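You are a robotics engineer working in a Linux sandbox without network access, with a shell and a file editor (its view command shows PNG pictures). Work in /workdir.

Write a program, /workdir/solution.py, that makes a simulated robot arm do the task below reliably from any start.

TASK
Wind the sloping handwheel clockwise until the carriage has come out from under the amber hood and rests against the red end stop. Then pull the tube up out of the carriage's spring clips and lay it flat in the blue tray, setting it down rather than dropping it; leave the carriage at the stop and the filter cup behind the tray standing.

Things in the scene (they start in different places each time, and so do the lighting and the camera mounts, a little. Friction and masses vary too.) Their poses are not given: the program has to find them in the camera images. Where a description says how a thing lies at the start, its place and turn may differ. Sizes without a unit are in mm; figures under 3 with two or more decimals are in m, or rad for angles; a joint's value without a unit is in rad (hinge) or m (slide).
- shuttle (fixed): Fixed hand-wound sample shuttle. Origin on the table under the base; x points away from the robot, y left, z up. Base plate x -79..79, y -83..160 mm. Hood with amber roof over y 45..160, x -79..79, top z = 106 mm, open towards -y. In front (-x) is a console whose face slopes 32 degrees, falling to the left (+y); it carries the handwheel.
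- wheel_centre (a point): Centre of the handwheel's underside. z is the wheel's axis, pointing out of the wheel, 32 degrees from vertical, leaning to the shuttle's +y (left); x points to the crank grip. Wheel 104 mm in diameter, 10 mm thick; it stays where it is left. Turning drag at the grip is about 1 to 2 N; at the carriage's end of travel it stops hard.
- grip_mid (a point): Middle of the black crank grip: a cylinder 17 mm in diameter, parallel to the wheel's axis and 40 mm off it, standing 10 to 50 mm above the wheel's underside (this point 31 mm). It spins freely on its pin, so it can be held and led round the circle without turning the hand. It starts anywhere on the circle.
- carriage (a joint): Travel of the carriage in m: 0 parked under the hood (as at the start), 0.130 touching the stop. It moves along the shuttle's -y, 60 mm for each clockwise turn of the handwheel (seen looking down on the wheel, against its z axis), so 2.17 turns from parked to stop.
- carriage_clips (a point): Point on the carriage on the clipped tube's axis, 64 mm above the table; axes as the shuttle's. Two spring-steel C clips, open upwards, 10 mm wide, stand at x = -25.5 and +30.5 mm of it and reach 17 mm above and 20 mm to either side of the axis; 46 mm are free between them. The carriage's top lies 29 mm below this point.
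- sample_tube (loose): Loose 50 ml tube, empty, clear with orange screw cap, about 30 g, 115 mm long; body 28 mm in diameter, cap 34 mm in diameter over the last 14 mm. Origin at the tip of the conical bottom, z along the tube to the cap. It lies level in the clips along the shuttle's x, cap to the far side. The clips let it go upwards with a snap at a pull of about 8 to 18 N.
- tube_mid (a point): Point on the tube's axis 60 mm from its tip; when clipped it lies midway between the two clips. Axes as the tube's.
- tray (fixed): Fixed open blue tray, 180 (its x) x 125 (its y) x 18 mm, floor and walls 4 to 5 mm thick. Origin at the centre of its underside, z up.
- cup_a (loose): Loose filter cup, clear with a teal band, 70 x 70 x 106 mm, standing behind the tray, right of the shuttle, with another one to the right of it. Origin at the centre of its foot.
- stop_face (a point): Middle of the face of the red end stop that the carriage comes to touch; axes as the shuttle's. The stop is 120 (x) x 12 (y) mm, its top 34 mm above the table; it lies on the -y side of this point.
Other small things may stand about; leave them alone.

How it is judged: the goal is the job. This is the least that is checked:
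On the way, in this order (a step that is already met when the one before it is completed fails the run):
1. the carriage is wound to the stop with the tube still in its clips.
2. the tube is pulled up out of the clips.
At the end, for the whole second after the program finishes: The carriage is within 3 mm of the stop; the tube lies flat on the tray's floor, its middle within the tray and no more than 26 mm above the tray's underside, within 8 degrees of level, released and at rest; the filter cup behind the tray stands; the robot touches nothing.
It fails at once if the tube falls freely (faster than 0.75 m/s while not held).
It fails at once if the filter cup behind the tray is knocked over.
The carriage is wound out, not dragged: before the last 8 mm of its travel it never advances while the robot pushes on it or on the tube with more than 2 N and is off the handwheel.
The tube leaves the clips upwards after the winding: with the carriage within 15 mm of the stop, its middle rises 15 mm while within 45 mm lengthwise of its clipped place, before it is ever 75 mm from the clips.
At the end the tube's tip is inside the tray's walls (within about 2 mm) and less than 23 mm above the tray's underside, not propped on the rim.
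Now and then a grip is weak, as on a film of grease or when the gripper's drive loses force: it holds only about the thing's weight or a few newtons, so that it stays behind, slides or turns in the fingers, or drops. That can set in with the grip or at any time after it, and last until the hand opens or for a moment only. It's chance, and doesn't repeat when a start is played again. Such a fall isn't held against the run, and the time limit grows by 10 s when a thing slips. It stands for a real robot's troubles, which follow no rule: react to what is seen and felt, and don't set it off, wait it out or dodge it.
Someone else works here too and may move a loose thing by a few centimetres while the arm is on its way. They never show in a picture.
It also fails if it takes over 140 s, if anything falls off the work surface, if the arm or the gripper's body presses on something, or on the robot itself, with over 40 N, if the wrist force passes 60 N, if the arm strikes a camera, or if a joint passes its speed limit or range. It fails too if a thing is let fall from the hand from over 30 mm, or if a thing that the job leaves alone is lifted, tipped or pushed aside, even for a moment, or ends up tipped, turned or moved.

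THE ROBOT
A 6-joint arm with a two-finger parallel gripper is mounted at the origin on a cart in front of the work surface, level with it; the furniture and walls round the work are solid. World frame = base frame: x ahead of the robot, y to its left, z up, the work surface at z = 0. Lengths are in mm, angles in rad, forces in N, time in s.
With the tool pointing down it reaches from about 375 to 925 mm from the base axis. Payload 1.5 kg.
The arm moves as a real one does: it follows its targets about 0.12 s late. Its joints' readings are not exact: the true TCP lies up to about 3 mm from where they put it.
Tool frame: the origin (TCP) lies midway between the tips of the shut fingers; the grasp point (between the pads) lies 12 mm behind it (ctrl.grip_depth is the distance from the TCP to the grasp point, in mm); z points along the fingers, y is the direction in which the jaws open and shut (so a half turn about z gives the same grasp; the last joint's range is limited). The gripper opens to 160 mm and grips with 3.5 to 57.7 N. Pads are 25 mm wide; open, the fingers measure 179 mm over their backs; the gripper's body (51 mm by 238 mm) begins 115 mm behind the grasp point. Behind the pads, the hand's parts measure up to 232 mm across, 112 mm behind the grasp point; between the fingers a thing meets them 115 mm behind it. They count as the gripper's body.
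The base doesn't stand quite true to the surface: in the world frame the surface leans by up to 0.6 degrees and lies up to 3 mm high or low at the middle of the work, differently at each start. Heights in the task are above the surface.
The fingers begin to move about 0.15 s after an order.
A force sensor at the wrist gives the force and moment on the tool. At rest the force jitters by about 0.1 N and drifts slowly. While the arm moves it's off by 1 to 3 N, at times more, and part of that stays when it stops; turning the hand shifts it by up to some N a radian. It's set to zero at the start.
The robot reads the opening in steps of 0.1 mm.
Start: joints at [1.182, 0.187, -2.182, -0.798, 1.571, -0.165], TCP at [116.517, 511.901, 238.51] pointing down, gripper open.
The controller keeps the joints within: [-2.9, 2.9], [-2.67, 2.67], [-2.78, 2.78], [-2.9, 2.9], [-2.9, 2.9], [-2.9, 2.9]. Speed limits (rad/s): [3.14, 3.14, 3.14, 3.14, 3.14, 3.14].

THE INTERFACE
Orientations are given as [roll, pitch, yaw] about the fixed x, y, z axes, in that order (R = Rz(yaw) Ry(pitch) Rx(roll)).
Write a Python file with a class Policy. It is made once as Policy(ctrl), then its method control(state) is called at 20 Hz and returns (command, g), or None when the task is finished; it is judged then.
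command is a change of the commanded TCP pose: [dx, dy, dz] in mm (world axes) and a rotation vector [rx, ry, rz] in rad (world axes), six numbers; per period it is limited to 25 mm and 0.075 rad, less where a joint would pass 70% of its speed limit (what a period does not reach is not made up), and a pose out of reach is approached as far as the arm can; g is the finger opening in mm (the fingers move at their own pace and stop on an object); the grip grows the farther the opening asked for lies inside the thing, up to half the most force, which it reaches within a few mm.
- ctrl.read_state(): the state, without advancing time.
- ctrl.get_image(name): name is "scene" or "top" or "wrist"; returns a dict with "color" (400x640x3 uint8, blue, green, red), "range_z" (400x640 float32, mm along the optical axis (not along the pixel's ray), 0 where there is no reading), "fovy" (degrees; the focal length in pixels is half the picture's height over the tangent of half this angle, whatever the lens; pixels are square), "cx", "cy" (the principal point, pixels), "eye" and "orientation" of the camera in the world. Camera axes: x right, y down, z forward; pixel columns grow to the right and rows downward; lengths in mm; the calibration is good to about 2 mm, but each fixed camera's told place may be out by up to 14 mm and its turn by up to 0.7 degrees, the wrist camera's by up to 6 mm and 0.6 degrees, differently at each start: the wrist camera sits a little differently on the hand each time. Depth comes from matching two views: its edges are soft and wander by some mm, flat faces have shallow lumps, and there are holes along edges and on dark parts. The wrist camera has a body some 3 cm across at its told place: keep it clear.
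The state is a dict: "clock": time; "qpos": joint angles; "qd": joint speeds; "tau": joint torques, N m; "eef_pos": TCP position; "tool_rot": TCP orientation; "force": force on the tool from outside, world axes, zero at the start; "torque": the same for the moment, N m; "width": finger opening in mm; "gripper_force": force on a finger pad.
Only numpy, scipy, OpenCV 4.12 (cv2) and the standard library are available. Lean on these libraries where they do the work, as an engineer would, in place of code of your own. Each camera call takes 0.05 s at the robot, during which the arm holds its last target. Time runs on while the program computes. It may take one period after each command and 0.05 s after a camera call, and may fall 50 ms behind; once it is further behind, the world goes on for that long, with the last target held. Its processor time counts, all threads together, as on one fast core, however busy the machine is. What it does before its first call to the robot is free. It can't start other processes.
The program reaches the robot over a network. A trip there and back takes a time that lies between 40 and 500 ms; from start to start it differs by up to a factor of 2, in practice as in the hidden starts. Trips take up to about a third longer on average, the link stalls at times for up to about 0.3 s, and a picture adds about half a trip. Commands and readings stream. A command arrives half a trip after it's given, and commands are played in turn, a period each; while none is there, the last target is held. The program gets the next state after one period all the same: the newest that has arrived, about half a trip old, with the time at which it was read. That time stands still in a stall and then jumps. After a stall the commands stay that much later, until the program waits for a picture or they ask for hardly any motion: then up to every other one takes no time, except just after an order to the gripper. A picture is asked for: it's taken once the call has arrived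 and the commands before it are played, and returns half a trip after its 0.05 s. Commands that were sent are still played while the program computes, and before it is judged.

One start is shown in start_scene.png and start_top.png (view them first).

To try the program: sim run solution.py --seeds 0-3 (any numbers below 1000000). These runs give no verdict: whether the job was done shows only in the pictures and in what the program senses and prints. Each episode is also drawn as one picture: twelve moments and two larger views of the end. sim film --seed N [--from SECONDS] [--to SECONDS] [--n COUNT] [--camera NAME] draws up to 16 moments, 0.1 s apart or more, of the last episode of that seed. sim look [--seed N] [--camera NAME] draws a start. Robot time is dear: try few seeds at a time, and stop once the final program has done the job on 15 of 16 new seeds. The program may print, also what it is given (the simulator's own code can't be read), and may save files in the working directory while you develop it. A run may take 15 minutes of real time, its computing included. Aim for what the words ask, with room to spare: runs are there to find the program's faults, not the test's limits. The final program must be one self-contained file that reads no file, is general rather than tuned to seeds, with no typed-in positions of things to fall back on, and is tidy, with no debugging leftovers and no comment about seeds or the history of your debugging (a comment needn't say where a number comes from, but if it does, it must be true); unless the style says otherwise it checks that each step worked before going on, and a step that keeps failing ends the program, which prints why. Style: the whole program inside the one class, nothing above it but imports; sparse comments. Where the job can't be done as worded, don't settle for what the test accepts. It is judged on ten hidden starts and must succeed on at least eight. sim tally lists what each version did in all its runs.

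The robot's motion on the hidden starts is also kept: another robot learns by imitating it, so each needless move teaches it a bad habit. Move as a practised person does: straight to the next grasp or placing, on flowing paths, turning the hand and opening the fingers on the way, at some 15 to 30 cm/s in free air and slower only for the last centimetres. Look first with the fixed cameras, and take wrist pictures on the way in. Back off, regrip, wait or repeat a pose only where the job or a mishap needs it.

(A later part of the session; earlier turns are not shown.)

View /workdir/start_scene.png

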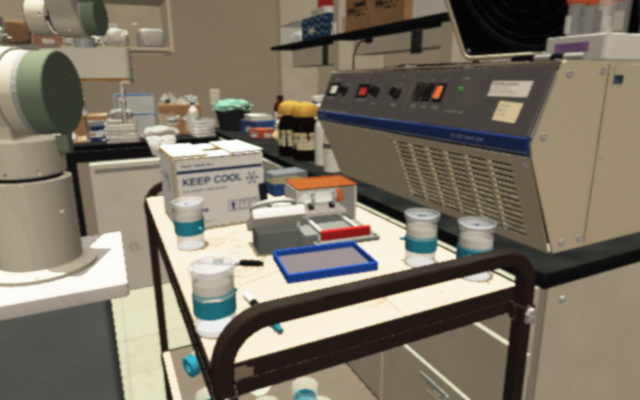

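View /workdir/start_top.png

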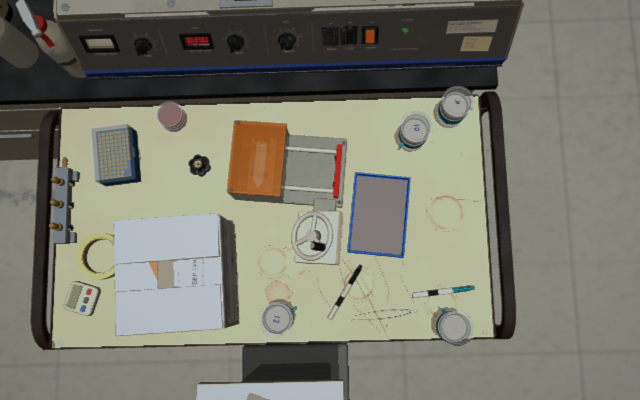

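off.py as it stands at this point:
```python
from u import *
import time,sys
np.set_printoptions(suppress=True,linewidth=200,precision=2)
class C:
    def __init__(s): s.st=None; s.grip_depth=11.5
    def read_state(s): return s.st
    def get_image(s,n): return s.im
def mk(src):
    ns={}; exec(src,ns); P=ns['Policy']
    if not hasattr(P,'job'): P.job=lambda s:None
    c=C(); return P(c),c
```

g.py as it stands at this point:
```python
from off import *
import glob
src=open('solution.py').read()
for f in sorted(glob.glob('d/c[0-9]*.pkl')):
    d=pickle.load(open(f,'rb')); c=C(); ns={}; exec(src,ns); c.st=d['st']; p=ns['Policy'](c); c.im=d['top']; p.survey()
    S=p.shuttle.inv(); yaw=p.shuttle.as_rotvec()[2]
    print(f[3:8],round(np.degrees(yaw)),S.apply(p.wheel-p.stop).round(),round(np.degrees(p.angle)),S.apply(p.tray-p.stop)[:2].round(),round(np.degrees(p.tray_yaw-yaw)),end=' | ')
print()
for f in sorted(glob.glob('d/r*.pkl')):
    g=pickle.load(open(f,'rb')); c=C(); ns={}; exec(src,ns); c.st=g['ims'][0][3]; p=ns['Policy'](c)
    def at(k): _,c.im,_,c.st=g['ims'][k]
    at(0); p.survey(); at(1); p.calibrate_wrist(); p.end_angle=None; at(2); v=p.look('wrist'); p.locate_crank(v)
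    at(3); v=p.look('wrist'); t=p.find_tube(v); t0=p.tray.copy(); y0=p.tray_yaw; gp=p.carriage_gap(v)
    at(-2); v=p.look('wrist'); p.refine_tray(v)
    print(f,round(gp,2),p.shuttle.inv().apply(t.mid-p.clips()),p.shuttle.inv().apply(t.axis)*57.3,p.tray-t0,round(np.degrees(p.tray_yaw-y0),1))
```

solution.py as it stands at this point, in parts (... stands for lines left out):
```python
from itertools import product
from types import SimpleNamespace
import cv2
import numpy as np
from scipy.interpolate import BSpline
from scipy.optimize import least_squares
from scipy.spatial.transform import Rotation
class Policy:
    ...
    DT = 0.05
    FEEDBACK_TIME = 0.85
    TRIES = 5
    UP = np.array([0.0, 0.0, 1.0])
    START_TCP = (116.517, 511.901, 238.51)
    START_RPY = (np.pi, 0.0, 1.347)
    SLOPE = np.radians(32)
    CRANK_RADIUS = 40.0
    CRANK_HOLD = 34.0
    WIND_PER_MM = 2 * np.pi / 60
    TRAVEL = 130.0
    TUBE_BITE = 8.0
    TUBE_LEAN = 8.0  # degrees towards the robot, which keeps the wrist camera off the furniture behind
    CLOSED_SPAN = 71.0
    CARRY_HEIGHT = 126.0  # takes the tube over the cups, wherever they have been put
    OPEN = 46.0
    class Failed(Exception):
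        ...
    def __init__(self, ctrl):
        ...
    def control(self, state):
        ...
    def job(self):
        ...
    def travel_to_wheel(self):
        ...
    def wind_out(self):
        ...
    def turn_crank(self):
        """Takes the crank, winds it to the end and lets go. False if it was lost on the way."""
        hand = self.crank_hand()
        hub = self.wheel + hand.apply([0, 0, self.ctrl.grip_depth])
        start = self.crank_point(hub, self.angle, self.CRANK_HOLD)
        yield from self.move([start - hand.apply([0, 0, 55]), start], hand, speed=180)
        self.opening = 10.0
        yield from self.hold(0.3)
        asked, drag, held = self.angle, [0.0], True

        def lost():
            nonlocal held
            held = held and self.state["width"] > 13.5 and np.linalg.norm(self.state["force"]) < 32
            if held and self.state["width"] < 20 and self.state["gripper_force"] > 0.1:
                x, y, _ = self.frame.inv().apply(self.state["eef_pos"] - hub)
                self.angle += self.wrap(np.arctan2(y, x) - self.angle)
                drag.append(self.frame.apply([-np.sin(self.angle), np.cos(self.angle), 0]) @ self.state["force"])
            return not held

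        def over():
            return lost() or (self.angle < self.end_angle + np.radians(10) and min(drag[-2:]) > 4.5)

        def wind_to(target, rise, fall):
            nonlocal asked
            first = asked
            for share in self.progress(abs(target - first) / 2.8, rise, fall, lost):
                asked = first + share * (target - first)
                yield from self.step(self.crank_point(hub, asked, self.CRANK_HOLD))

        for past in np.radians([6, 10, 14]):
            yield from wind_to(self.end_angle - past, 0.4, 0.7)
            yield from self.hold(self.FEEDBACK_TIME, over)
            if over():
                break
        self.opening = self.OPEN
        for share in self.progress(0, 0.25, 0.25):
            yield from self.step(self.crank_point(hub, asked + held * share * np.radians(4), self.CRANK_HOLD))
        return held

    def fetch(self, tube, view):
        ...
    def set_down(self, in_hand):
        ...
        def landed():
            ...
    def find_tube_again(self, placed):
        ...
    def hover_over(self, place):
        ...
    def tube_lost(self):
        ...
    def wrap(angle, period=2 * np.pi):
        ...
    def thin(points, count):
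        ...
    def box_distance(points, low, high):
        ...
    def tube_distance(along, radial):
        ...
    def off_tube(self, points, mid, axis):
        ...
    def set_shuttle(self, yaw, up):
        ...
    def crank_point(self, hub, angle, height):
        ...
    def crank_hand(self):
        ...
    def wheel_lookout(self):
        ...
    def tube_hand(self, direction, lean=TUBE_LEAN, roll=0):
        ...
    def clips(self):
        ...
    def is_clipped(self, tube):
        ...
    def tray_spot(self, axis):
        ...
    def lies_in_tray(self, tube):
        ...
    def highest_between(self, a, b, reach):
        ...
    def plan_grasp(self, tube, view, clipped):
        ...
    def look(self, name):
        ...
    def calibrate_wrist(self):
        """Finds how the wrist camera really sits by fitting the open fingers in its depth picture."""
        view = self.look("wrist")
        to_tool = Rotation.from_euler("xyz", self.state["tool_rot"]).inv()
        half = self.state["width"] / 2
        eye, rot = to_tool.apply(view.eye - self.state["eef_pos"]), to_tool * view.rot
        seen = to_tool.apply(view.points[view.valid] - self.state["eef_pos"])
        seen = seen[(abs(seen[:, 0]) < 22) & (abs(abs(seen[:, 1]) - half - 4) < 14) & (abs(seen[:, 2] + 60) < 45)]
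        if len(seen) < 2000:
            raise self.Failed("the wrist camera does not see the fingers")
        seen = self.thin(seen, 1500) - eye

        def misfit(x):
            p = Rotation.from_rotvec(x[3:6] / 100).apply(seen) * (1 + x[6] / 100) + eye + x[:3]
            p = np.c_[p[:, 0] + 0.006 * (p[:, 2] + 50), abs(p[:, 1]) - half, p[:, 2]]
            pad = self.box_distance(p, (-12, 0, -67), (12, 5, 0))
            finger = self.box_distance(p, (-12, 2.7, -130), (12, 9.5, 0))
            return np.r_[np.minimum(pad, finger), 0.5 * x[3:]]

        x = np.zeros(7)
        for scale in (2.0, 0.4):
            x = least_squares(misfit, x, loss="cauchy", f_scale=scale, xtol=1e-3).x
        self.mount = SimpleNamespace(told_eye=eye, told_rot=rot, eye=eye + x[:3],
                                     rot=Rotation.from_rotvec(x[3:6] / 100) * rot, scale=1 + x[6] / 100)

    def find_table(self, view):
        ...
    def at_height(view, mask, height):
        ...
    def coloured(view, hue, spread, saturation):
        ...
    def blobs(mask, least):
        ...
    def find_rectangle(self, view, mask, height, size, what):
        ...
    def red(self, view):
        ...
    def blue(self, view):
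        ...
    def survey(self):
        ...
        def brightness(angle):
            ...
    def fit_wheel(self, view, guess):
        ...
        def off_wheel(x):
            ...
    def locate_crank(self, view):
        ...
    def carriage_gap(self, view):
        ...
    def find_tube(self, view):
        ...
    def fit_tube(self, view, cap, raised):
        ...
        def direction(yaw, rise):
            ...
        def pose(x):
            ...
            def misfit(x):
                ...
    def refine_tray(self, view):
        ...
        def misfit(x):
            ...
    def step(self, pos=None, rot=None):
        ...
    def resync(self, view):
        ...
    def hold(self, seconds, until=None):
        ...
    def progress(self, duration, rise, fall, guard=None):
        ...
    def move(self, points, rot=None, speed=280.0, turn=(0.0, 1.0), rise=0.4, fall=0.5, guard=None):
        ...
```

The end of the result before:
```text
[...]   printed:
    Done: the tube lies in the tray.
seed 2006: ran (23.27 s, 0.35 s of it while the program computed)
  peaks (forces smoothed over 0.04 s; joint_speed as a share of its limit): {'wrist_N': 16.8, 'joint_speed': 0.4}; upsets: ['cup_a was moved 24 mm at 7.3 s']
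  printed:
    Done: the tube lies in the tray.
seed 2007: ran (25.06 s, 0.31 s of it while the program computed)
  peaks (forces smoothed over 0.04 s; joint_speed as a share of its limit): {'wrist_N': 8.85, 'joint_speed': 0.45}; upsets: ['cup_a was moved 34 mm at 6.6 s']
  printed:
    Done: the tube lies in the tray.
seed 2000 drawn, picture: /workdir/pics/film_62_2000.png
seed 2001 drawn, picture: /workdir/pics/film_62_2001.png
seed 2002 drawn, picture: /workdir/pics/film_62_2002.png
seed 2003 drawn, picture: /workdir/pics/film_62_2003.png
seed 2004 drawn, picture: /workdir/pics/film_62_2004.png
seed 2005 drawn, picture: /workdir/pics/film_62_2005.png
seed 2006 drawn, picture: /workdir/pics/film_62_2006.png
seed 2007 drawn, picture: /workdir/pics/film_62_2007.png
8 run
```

```bash
cd /workdir; cat solution.py wrap.txt > dev.py; sim run dev.py --seeds 2001
```

View /workdir/pics/film_62_2001.png

```text
seed 2001: ran (45.99 s, 0.16 s of it while the program computed)
  peaks (forces smoothed over 0.04 s; joint_speed as a share of its limit): {'wrist_N': 26.34, 'joint_speed': 0.46}
  printed:
    crank: expected 264 seen 267 left 780
    gap 4.6
    The carriage is not at the stop yet; taking the crank again.
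    crank: expected -486 seen -512 left 2
    gap 4.9
    The carriage is not at the stop yet; taking the crank again.
    crank: expected -484 seen -512 left 1
    gap 4.9
    The carriage is not at the stop yet; taking the crank again.
    crank: expected -483 seen -512 left 1
    gap 5.0
    The carriage is not at the stop yet; taking the crank again.
    crank: expected -483 seen -512 left 1
    gap 4.8
    The carriage is not at the stop yet; taking the crank again.
    Stopped: could not wind the carriage to the stop
    log d/r415.pkl {'travel_to_wheel': 4.9, 'turn_crank': 25.3, 'wind_out': 26.5, '-': 0.9} wheel [ 397.7 -223.5   71.7]
seed 2001 drawn, picture: /workdir/pics/film_63_2001.png
1 run
```

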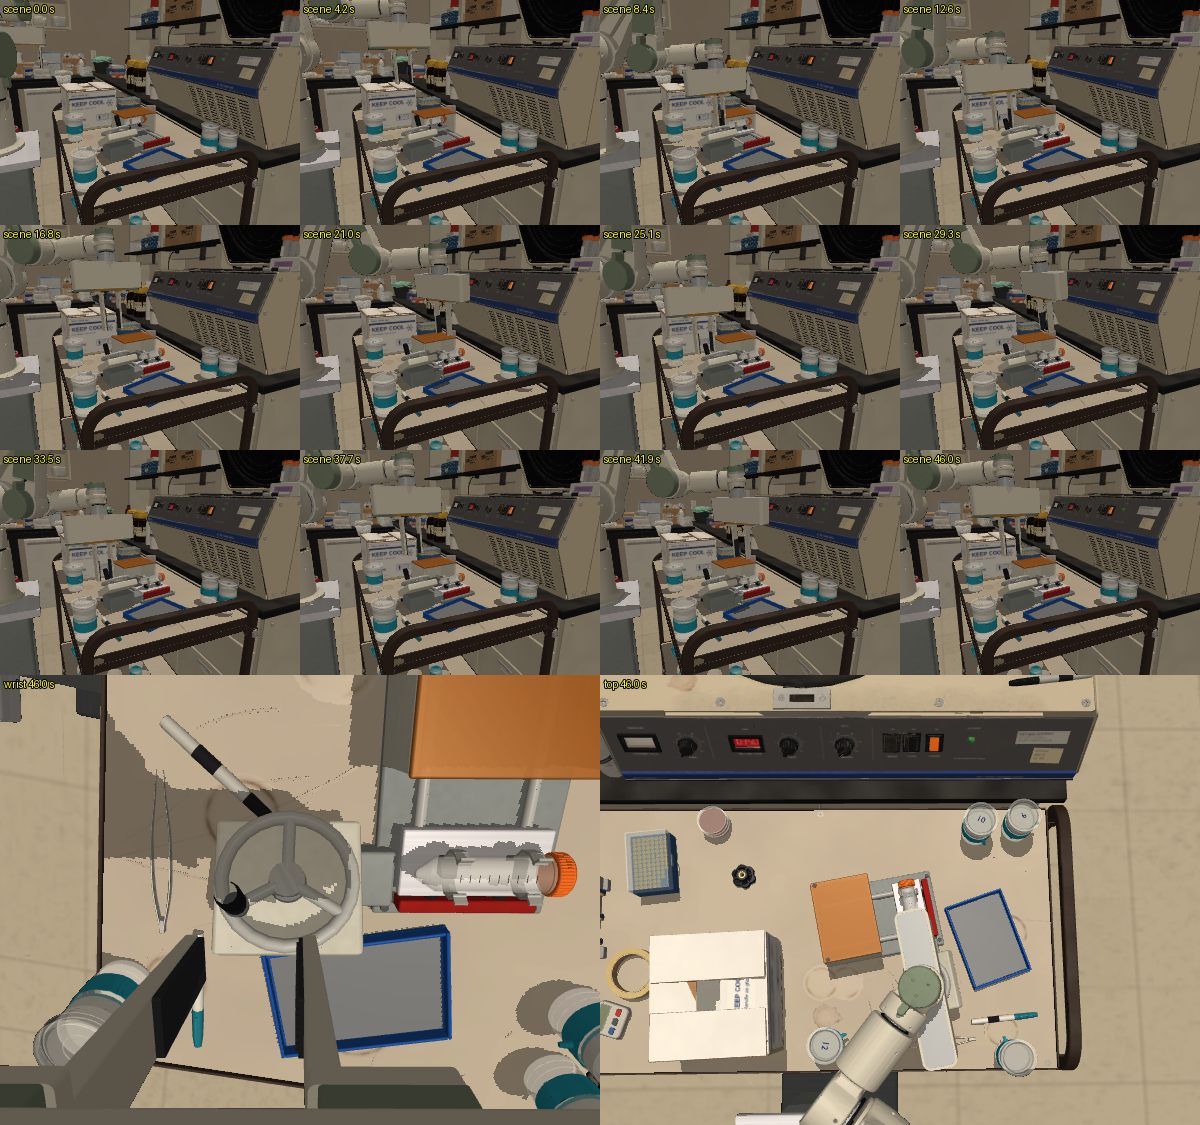

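```bash
cd /workdir; cat > g.py <<'E'
from off import *
src=open('solution.py').read()
g=L('r415'); c=C(); ns={}; exec(src,ns); c.st=g['ims'][0][3]; p=ns['Policy'](c)
def at(k): _,c.im,_,c.st=g['ims'][k]
at(0); p.survey(); print(p.wheel,p.stop); at(1); p.calibrate_wrist(); print(p.mount.eye-p.mount.told_eye,(p.mount.rot*p.mount.told_rot.inv()).as_rotvec()*57.3,p.mount.scale)
p.end_angle=None; at(2); v=p.look('wrist'); p.locate_crank(v); I=[]
def show(v):
    c_=cv2.applyColorMap(np.clip((v.height+10)/50*255,0,255).astype('u1'),cv2.COLORMAP_TURBO); c_[~v.valid]=0; I.append(np.vstack([c.im['color'],c_]))
show(v); print(v.plane*[57.3,57.3,1],p.wheel,p.wheel@v.up-v.plane[2],p.shuttle.inv().apply(p.stop-p.wheel))
at(3); v=p.look('wrist'); print(p.carriage_gap(v),v.plane*[57.3,57.3,1]); show(v); t=p.find_tube(v); print(p.shuttle.inv().apply(t.mid-p.clips()),t.mid@v.up-v.plane[2])
print(np.median(v.height[p.red(v)]))
cv2.imwrite('a.png',np.hstack(I))
E
python3 g.py
```

View /workdir/a.png

```text
[ 404.46 -208.53   79.44] [ 561.71 -217.65   34.  ]
[ 8.18  1.55 -5.78] [ 0.4  -0.08 -0.08] 1.0565830446973496
[ -0.46  -0.73 -16.88] [ 396.53 -224.32   71.26] 88.49200847528225 [161.93 -41.89 -54.49]
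4.569606576157113 [ -0.4    0.   -10.76]
[ 1.75 12.21  8.77] 68.40748032980152
35.48925864681574
```

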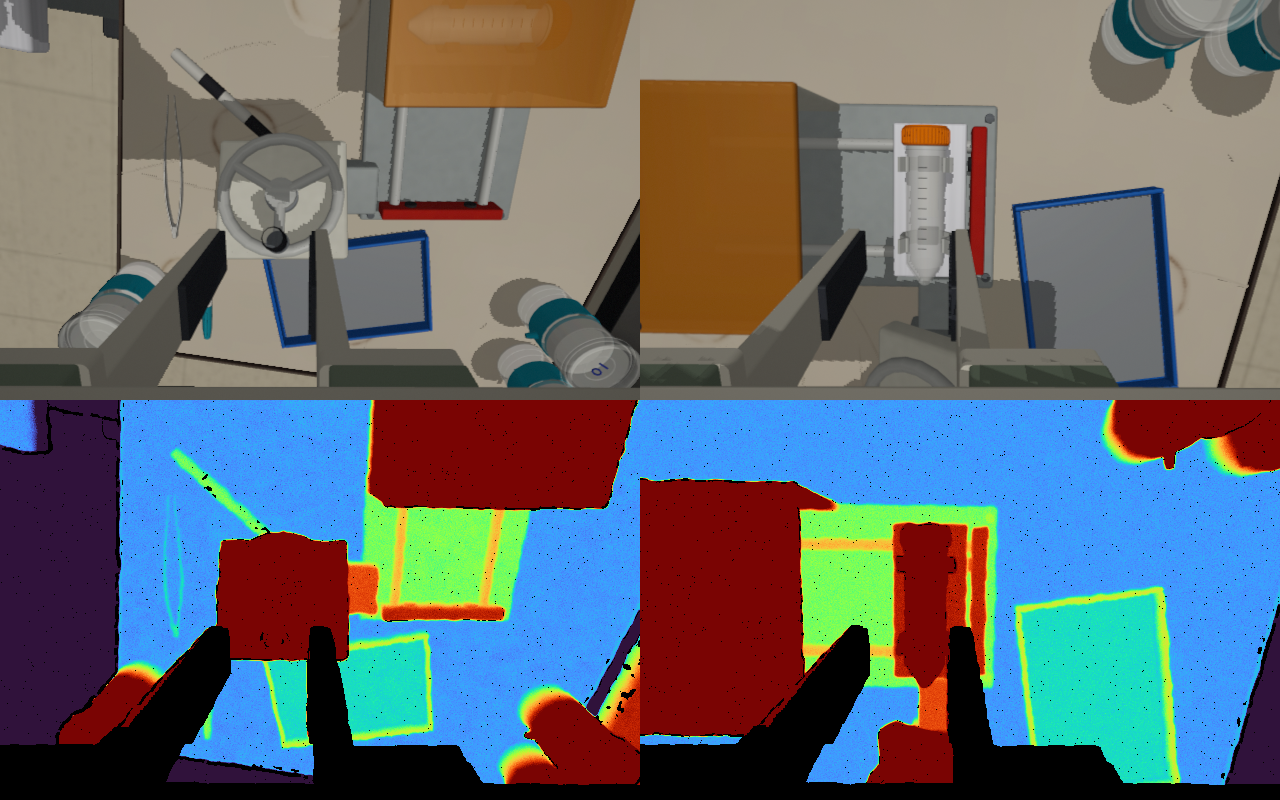

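```bash
cd /workdir; cp solution.py old.py; python3 - <<'E'
s=open('solution.py').read()
a=s.index("            pad = self.box_distance"); b=s.index("        self.mount = SimpleNamespace")
s=s[:a]+'''            # Only the faces turned to the camera can show, so the model has no others.
            pad = self.box_distance(p, (-60, 0, -67), (12, 60, 60))
            finger = self.box_distance(p, (-60, 2.7, -200), (12, 60, 60))
            return np.r_[np.minimum(pad, finger), 0.5 * x[3:]]

        def shifted(shift):
            return misfit(np.r_[shift, np.zeros(4)])

        side = [12 - np.percentile(seen[:, 0] + eye[0], 93), 0, 0]
        shift = least_squares(shifted, side, loss="soft_l1", x_scale=5, xtol=1e-2).x
        shift = min((shift * (1, 1, 0) + (0, 0, z) for z in range(-9, 10)),
                    key=lambda shift: np.minimum(abs(shifted(shift)), 1.5).sum())
        fit = least_squares(misfit, np.r_[shift, np.zeros(4)], loss="cauchy", f_scale=0.4, xtol=1e-3)
        x = fit.x
        if np.median(abs(fit.fun)) > 0.8 or abs(x[3:]).max() > 2.5:
            raise self.Failed("the fingers in the wrist picture do not fit their model")
'''+s[b:]
s=s.replace("def wind_to(target, rise, fall):","def wind_to(target):").replace("/ 2.8, rise, fall, lost)","/ 2.8, 0.4, 0.7, lost)").replace("wind_to(self.end_angle - past, 0.4, 0.7)","wind_to(self.end_angle - past)")
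open('solution.py','w').write(s)
E
cat > g.py <<'E'
from off import *
import glob
def cal(src,im,st,d=np.zeros(3)):
    c=C(); ns={}; exec(src,ns); c.st=st; p=ns['Policy'](c); c.im=dict(im,eye=im['eye']+d); t=time.process_time(); p.calibrate_wrist(); m=p.mount
    return m.eye,m.eye-m.told_eye,(m.rot*m.told_rot.inv()).as_rotvec()*57.3,m.scale,time.process_time()-t
new=open('solution.py').read(); old=open('old.py').read(); rng=np.random.default_rng(0)
for f in sorted(glob.glob('d/c[0-9]*.pkl')+glob.glob('d/r*.pkl')):
    d=pickle.load(open(f,'rb')); im,st=(d['wrist'],d['st']) if 'st' in d else (d['ims'][1][1],d['ims'][1][3])
    a=cal(new,im,st); b=cal(old,im,st); R=Ro.from_euler('xyz',st['tool_rot']); w=0
    for k in range(6):
        u=rng.normal(size=3); u*=7.5/np.linalg.norm(u); w=max(w,np.linalg.norm(cal(new,im,st,R.apply(a[1]+u))[0]-a[0]))
    print(f[2:8],a[1],a[2],round(a[3],4),round(a[4],2),'vs old',a[0]-b[0],a[2]-b[2],round(a[3]-b[3],4),'stress',round(w,2))
E
OMP_NUM_THREADS=1 OPENBLAS_NUM_THREADS=1 python3 g.py
```

```text
c11317 [-2.64 -3.12  3.58] [ 0.24 -0.26  0.23] 0.9979 0.21 vs old [ 0.05 -0.02 -0.04] [-0.01 -0.01 -0.01] 0.0001 stress 0.29
c15357 [ 4.65  0.44 -1.88] [ 0.19 -0.17 -0.27] 0.9969 0.15 vs old [0.1  0.01 0.01] [ 0.   -0.03  0.01] 0.0001 stress 0.25
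c16776 [-0.98 -2.55  2.48] [0.31 0.13 0.37] 1.0003 0.16 vs old [-0.02 -0.   -0.02] [-0.    0.02 -0.  ] -0.0 stress 0.94
c17069 [-0.59 -4.86  2.4 ] [ 0.58 -0.34 -0.36] 0.9986 0.12 vs old [-1.98 -4.29  4.98] [-0.18 -0.23  0.08] -0.0409 stress 0.45
c18435 [-0.71 -4.36  2.64] [ 0.3  -0.06  0.46] 0.9987 0.19 vs old [0.08 0.04 0.01] [ 0.01 -0.02  0.01] 0.0 stress 0.95
c18482 [-3.99  3.08  0.69] [ 0.29 -0.34 -0.42] 1.0015 0.16 vs old [0.15 0.04 0.02] [ 0.01 -0.05  0.02] 0.0 stress 0.42
c23787 [ 1.29 -1.58 -0.34] [-0.06 -0.48  0.39] 1.0029 0.18 vs old [0.15 0.   0.04] [-0.   -0.04  0.  ] 0.0001 stress 0.6
c24269 [-1.18  2.29 -0.73] [ 0.45  0.23 -0.4 ] 0.999 0.17 vs old [0.08 0.   0.03] [ 0.   -0.02 -0.01] 0.0 stress 0.38
c45180 [-0.04 -1.63  3.54] [-0.13 -0.1  -0.18] 1.0007 0.13 vs old [0.09 0.01 0.02] [-0.   -0.02  0.01] 0.0 stress 0.59
c48749 [3.84 2.6  2.99] [ 0.54 -0.32  0.08] 1.0006 0.19 vs old [ 0.07 -0.   -0.03] [-0.   -0.02 -0.  ] 0.0 stress 0.51
c54212 [ 2.89 -0.52  2.18] [ 0.15 -0.36  0.45] 0.9982 0.18 vs old [0.09 0.01 0.03] [ 0.   -0.03  0.  ] 0.0 stress 0.29
c5765. [-2.07  0.65 -3.78] [ 0.51 -0.05 -0.1 ] 1.0025 0.19 vs old [0.08 0.01 0.03] [ 0.   -0.03 -0.  ] 0.0 stress 0.37
c57651 [-2.02  2.03 -3.89] [ 0.55 -0.09  0.16] 1.0031 0.17 vs old [ 0.03  0.02 -0.  ] [ 0.   -0.    0.01] 0.0 stress 0.58
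c60619 [ 2.42 -1.22 -1.59] [ 0.23 -0.26 -0.39] 1.0018 0.2 vs old [ 0.04  0.03 -0.01] [0.01 0.   0.01] 0.0 stress 0.82
c65684 [3.97 0.04 4.25] [ 0.22 -0.13 -0.07] 0.9986 0.15 vs old [ 0.09 -0.01  0.03] [-0.   -0.03 -0.01] 0.0 stress 0.49
c69172 [-1.22 -0.29 -4.33] [-0.02 -0.52 -0.15] 1.0021 0.15 vs old [ 0.04  0.   -0.03] [-0.  0. -0.] 0.0001 stress 0.42
c70891 [ 2.5   0.16 -1.61] [ 0.18 -0.23  0.09] 0.9984 0.15 vs old [0.11 0.03 0.04] [ 0.01 -0.04  0.01] 0.0 stress 0.27
c72020 [4.13 1.02 1.8 ] [ 0.48 -0.06 -0.27] 1.001 0.15 vs old [0.08 0.03 0.02] [ 0.01 -0.02  0.01] 0.0001 stress 0.59
c80157 [2.43 1.23 4.1 ] [ 0.21 -0.55  0.27] 0.9964 0.12 vs old [0.09 0.02 0.03] [ 0.01 -0.02  0.  ] -0.0 stress 0.69
c82882 [-0.14  2.52 -0.2 ] [ 0.15 -0.26 -0.33] 0.9976 0.19 vs old [0.12 0.04 0.04] [ 0.01 -0.04  0.  ] -0.0 stress 0.31
c91030 [3.01 0.16 3.12] [ 0.21 -0.13  0.37] 0.9978 0.15 vs old [ 0.15 -0.    0.07] [ 0.   -0.06 -0.01] -0.0 stress 0.7
c94166 [ 5.72 -1.06  3.39] [ 0.47  0.16 -0.34] 1.0 0.15 vs old [0.16 0.03 0.06] [ 0.01 -0.05  0.01] 0.0 stress 0.52
c95908 [-4.47  0.64  1.66] [ 0.62 -0.2  -0.05] 1.0007 0.15 vs old [0.04 0.01 0.01] [ 0.01 -0.01 -0.  ] 0.0 stress 0.39
c97075 [ 2.48 -2.44  0.87] [ 0.29  0.09 -0.13] 1.0003 0.16 vs old [ 0.18 -0.04 -0.09] [-0.02 -0.07  0.01] 0.0001 stress 0.69
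r18853 [-0.07 -0.58  3.7 ] [-0.03  0.05  0.08] 0.9999 0.15 vs old [ 0.18 -0.    0.03] [-0.   -0.06 -0.  ] 0.0001 stress 0.31
r2516. [-3.78 -1.51 -0.87] [ 0.33 -0.12 -0.31] 0.9952 0.11 vs old [ 0.04 -0.   -0.01] [ 0.    0.   -0.01] 0.0 stress 0.34
r33920 [ 4.51 -0.14  0.38] [ 0.63  0.04 -0.29] 0.9945 0.14 vs old [0.03 0.02 0.  ] [ 0.01 -0.   -0.  ] -0.0 stress 0.53
r415.p [4.14 3.96 2.04] [ 0.13  0.03 -0.29] 1.0001 0.13 vs old [-4.05  2.41  7.82] [-0.26  0.11 -0.21] -0.0565 stress 0.52
r48275 [ 0.38 -1.99  5.5 ] [0.02 0.11 0.18] 0.9999 0.11 vs old [-0.03  0.01 -0.03] [0.   0.02 0.  ] -0.0 stress 0.52
r56205 [1.87 2.5  2.46] [ 0.53 -0.06 -0.33] 0.9962 0.1 vs old [0.09 0.03 0.04] [ 0.01 -0.03 -0.  ] 0.0 stress 0.54
r88520 [-0.08  2.66  2.26] [0.42 0.22 0.38] 0.9981 0.15 vs old [0.09 0.03 0.03] [ 0.01 -0.03 -0.  ] -0.0 stress 0.54
r90368 [2.49 4.22 2.18] [0.15 0.05 0.18] 1.0045 0.12 vs old [0.08 0.02 0.01] [ 0.01 -0.02  0.  ] -0.0 stress 0.32
r91881 [ 3.43 -2.66  3.  ] [-0.24  0.02  0.15] 1.0002 0.11 vs old [0.07 0.01 0.02] [ 0.   -0.02  0.  ] 0.0 stress 0.33
r95486 [-1.05  0.12 -3.29] [ 0.08 -0.03  0.36] 1.0015 0.09 vs old [-0.02  0.01 -0.04] [ 0.    0.02 -0.01] 0.0001 stress 0.54
```

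```bash
cd /workdir; sim run solution.py --seeds 2001 | grep -v drawn; sim run solution.py --seeds 3000-3007 | grep -v drawn
```

```text
seed 2001: ran (23.17 s, 0.25 s of it while the program computed)
  peaks (forces smoothed over 0.04 s; joint_speed as a share of its limit): {'wrist_N': 14.66, 'joint_speed': 0.46}
  printed:
    Done: the tube lies in the tray.
1 run
seed 3000: ran (24.11 s, 0.32 s of it while the program computed)
  peaks (forces smoothed over 0.04 s; joint_speed as a share of its limit): {'wrist_N': 14.48, 'joint_speed': 0.4}; upsets: ['cup_a was moved 17 mm at 16.0 s']
  printed:
    Done: the tube lies in the tray.
seed 3001: ran (23.57 s, 0.12 s of it while the program computed)
  peaks (forces smoothed over 0.04 s; joint_speed as a share of its limit): {'wrist_N': 16.74, 'joint_speed': 0.41}
  printed:
    Done: the tube lies in the tray.
seed 3002: ran (23.63 s, 0.37 s of it while the program computed)
  peaks (forces smoothed over 0.04 s; joint_speed as a share of its limit): {'wrist_N': 14.18, 'joint_speed': 0.42}
  printed:
    Done: the tube lies in the tray.
seed 3003: ran (23.05 s, 0.29 s of it while the program computed)
  peaks (forces smoothed over 0.04 s; joint_speed as a share of its limit): {'wrist_N': 17.5, 'joint_speed': 0.4}
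  printed:
    Done: the tube lies in the tray.
seed 3004: ran (22.76 s, 0.3 s of it while the program computed)
  peaks (forces smoothed over 0.04 s; joint_speed as a share of its limit): {'wrist_N': 13.58, 'joint_speed': 0.42}
  printed:
    Done: the tube lies in the tray.
seed 3005: ran (24.17 s, 0.32 s of it while the program computed)
  peaks (forces smoothed over 0.04 s; joint_speed as a share of its limit): {'wrist_N': 13.33, 'joint_speed': 0.44}; upsets: ['cup_a was moved 35 mm at 16.0 s']
  printed:
    Done: the tube lies in the tray.
seed 3006: ran (23.53 s, 0.35 s of it while the program computed)
  peaks (forces smoothed over 0.04 s; joint_speed as a share of its limit): {'wrist_N': 14.7, 'joint_speed': 0.41}; upsets: ['cup_a was moved 27 mm at 15.4 s']
  printed:
    Done: the tube lies in the tray.
seed 3007: ran (23.46 s, 0.32 s of it while the program computed)
  peaks (forces smoothed over 0.04 s; joint_speed as a share of its limit): {'wrist_N': 15.43, 'joint_speed': 0.41}; upsets: ['cup_a was moved 22 mm at 15.4 s']
  printed:
    Done: the tube lies in the tray.
8 run
```

```bash
cd /workdir; sim run solution.py --seeds 3008-3015 | grep -v drawn; python3 -c "
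import cv2,glob,numpy as np
for j,lo in enumerate((3000,3008)):
    I=[cv2.imread(glob.glob(f'pics/film_*_{s}.png')[0])[675:] for s in range(lo,lo+8)]
    cv2.imwrite(f'e{j}.png',cv2.resize(np.vstack([np.hstack(I[k:k+2]) for k in range(0,8,2)]),None,fx=.8,fy=.8,interpolation=cv2.INTER_AREA))"; sim tally
```

View /workdir/e0.png

View /workdir/e1.png

```text
seed 3008: ran (22.97 s, 0.28 s of it while the program computed)
  peaks (forces smoothed over 0.04 s; joint_speed as a share of its limit): {'wrist_N': 14.69, 'joint_speed': 0.44}; upsets: ['cup_a was moved 26 mm at 14.9 s']
  printed:
    Done: the tube lies in the tray.
seed 3009: ran (24.47 s, 0.27 s of it while the program computed)
  peaks (forces smoothed over 0.04 s; joint_speed as a share of its limit): {'wrist_N': 12.1, 'joint_speed': 0.4}; upsets: ['cup_a was moved 21 mm at 14.5 s']
  printed:
    Done: the tube lies in the tray.
seed 3010: ran (22.91 s, 0.31 s of it while the program computed)
  peaks (forces smoothed over 0.04 s; joint_speed as a share of its limit): {'wrist_N': 11.2, 'joint_speed': 0.42}; upsets: ['cup_a was moved 18 mm at 8.5 s']
  printed:
    Done: the tube lies in the tray.
seed 3011: ran (25.07 s, 0.2 s of it while the program computed)
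  peaks (forces smoothed over 0.04 s; joint_speed as a share of its limit): {'wrist_N': 15.08, 'joint_speed': 0.4}; upsets: ['cup_a was moved 27 mm at 16.9 s']
  printed:
    Done: the tube lies in the tray.
seed 3012: ran (23.32 s, 0.23 s of it while the program computed)
  peaks (forces smoothed over 0.04 s; joint_speed as a share of its limit): {'wrist_N': 10.26, 'joint_speed': 0.42}
  printed:
    Done: the tube lies in the tray.
seed 3013: ran (23.32 s, 0.33 s of it while the program computed)
  peaks (forces smoothed over 0.04 s; joint_speed as a share of its limit): {'wrist_N': 15.88, 'joint_speed': 0.42}
  printed:
    Done: the tube lies in the tray.
seed 3014: ran (24.43 s, 0.39 s of it while the program computed)
  peaks (forces smoothed over 0.04 s; joint_speed as a share of its limit): {'wrist_N': 11.44, 'joint_speed': 0.44}; upsets: ['cup_a was moved 22 mm at 14.5 s']
  printed:
    Done: the tube lies in the tray.
seed 3015: ran (22.45 s, 0.3 s of it while the program computed)
  peaks (forces smoothed over 0.04 s; joint_speed as a share of its limit): {'wrist_N': 15.86, 'joint_speed': 0.42}; upsets: ['cup_a was moved 17 mm at 5.4 s']
  printed:
    Done: the tube lies in the tray.
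8 run
version 1, cap.py: 6 runs, on seeds 0-5; peak wrist force 0 N, highest fall 0 mm
version 2, dev.py: 3 runs, on seeds 0-2; peak wrist force 1 N, highest fall 0 mm
version 3, dev.py: 2 runs, on seeds 0-1; peak wrist force 17 N, highest fall 0 mm
version 4, dev.py: 3 runs, on seeds 0-2; peak wrist force 12 N, highest fall 0 mm
version 5, dev.py: 6 runs, on seeds 3-8; peak wrist force 19 N, highest fall 0 mm, largest shift of a thing to be left alone 0 mm
version 6, dev.py: 4 runs, on seeds 0-3; peak wrist force 25 N, highest fall 125 mm, largest shift of a thing to be left alone 0 mm
version 7, dev.py: 4 runs, on seeds 0-3; peak wrist force 51 N, highest fall 92 mm
version 8, cap.py: 24 runs, on seeds 100-123; peak wrist force 0 N, highest fall 0 mm
version 9, dev.py: 2 runs, on seeds 0-1; peak wrist force 49 N, highest fall 10 mm
version 10, solution.py: 8 runs, on seeds 2000-2007; peak wrist force 24 N, highest fall 0 mm, largest shift of a thing to be left alone 0 mm
version 11, dev.py: 1 runs, on seeds 2001; peak wrist force 26 N, highest fall 0 mm, largest shift of a thing to be left alone 0 mm
version 12, solution.py as it stands: 17 runs, on seeds 2001,3000-3015; peak wrist force 18 N, highest fall 0 mm, largest shift of a thing to be left alone 0 mm
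```

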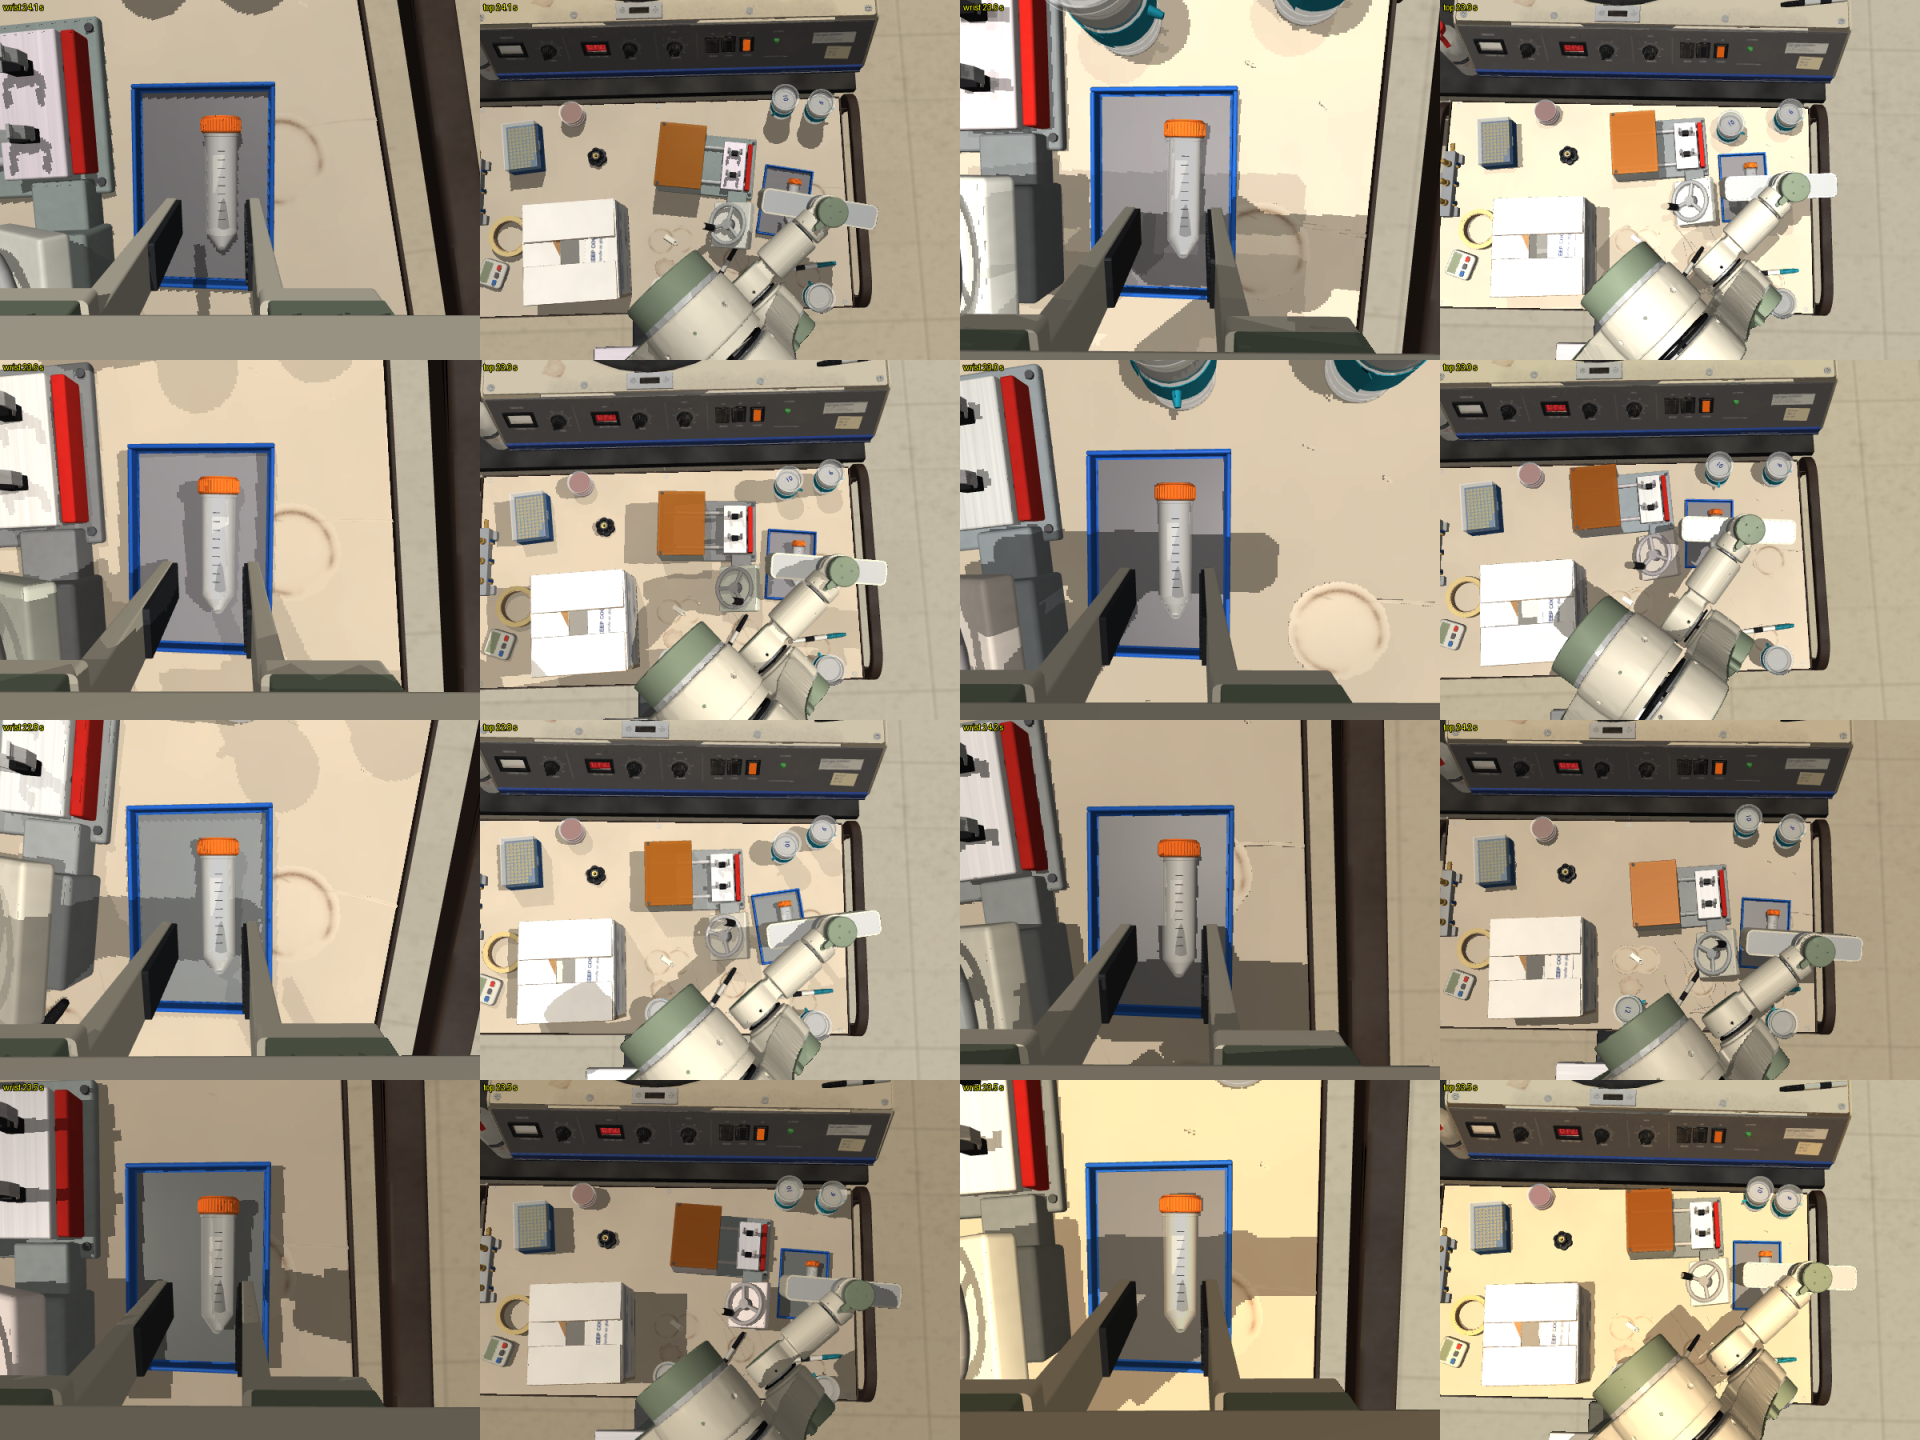

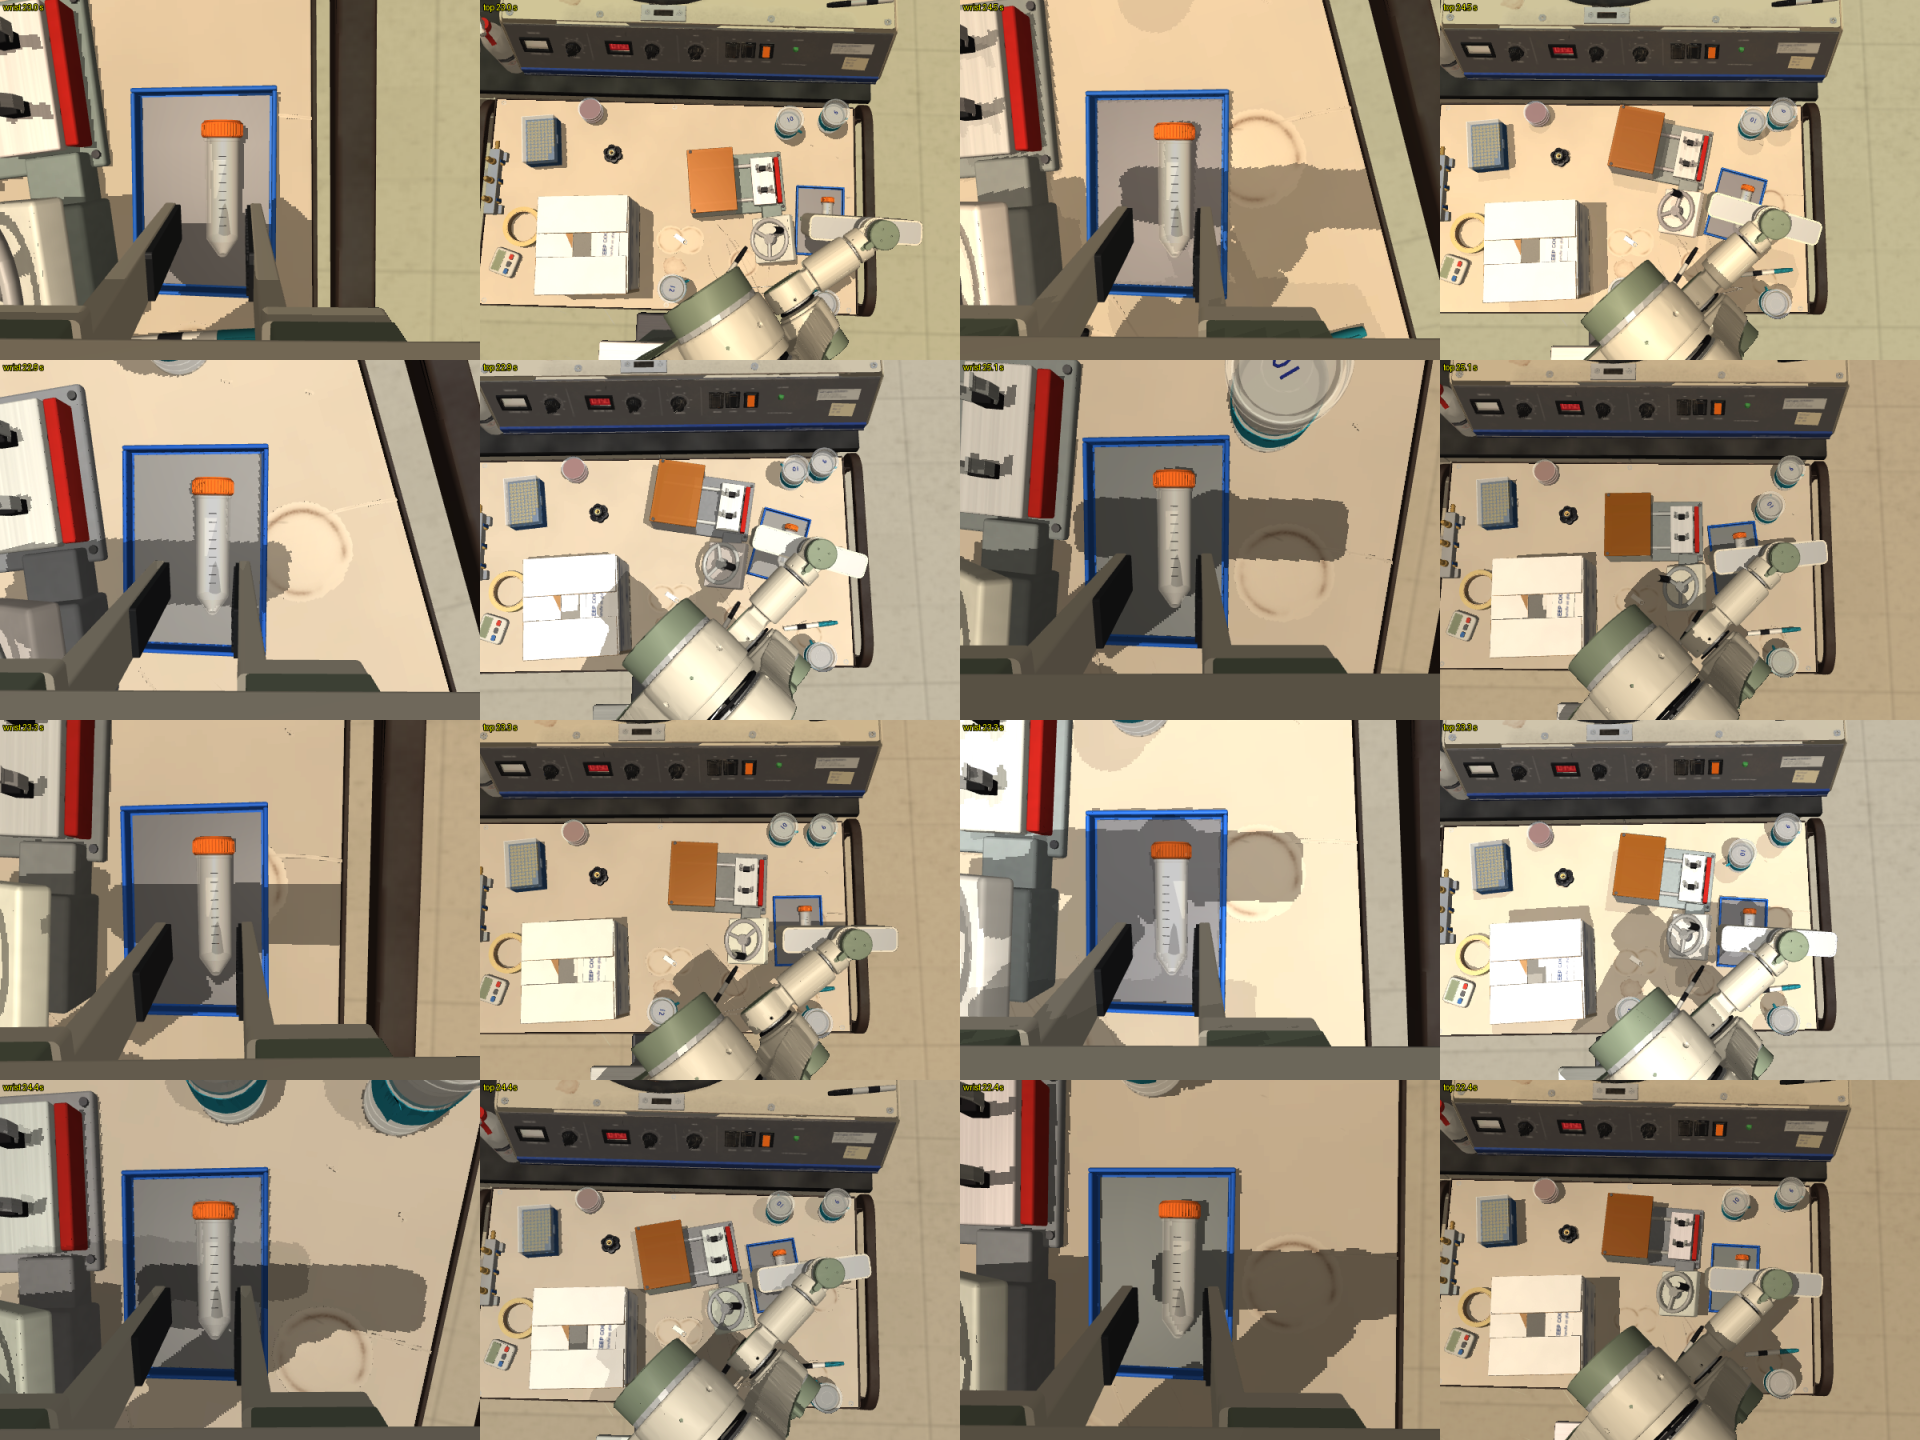

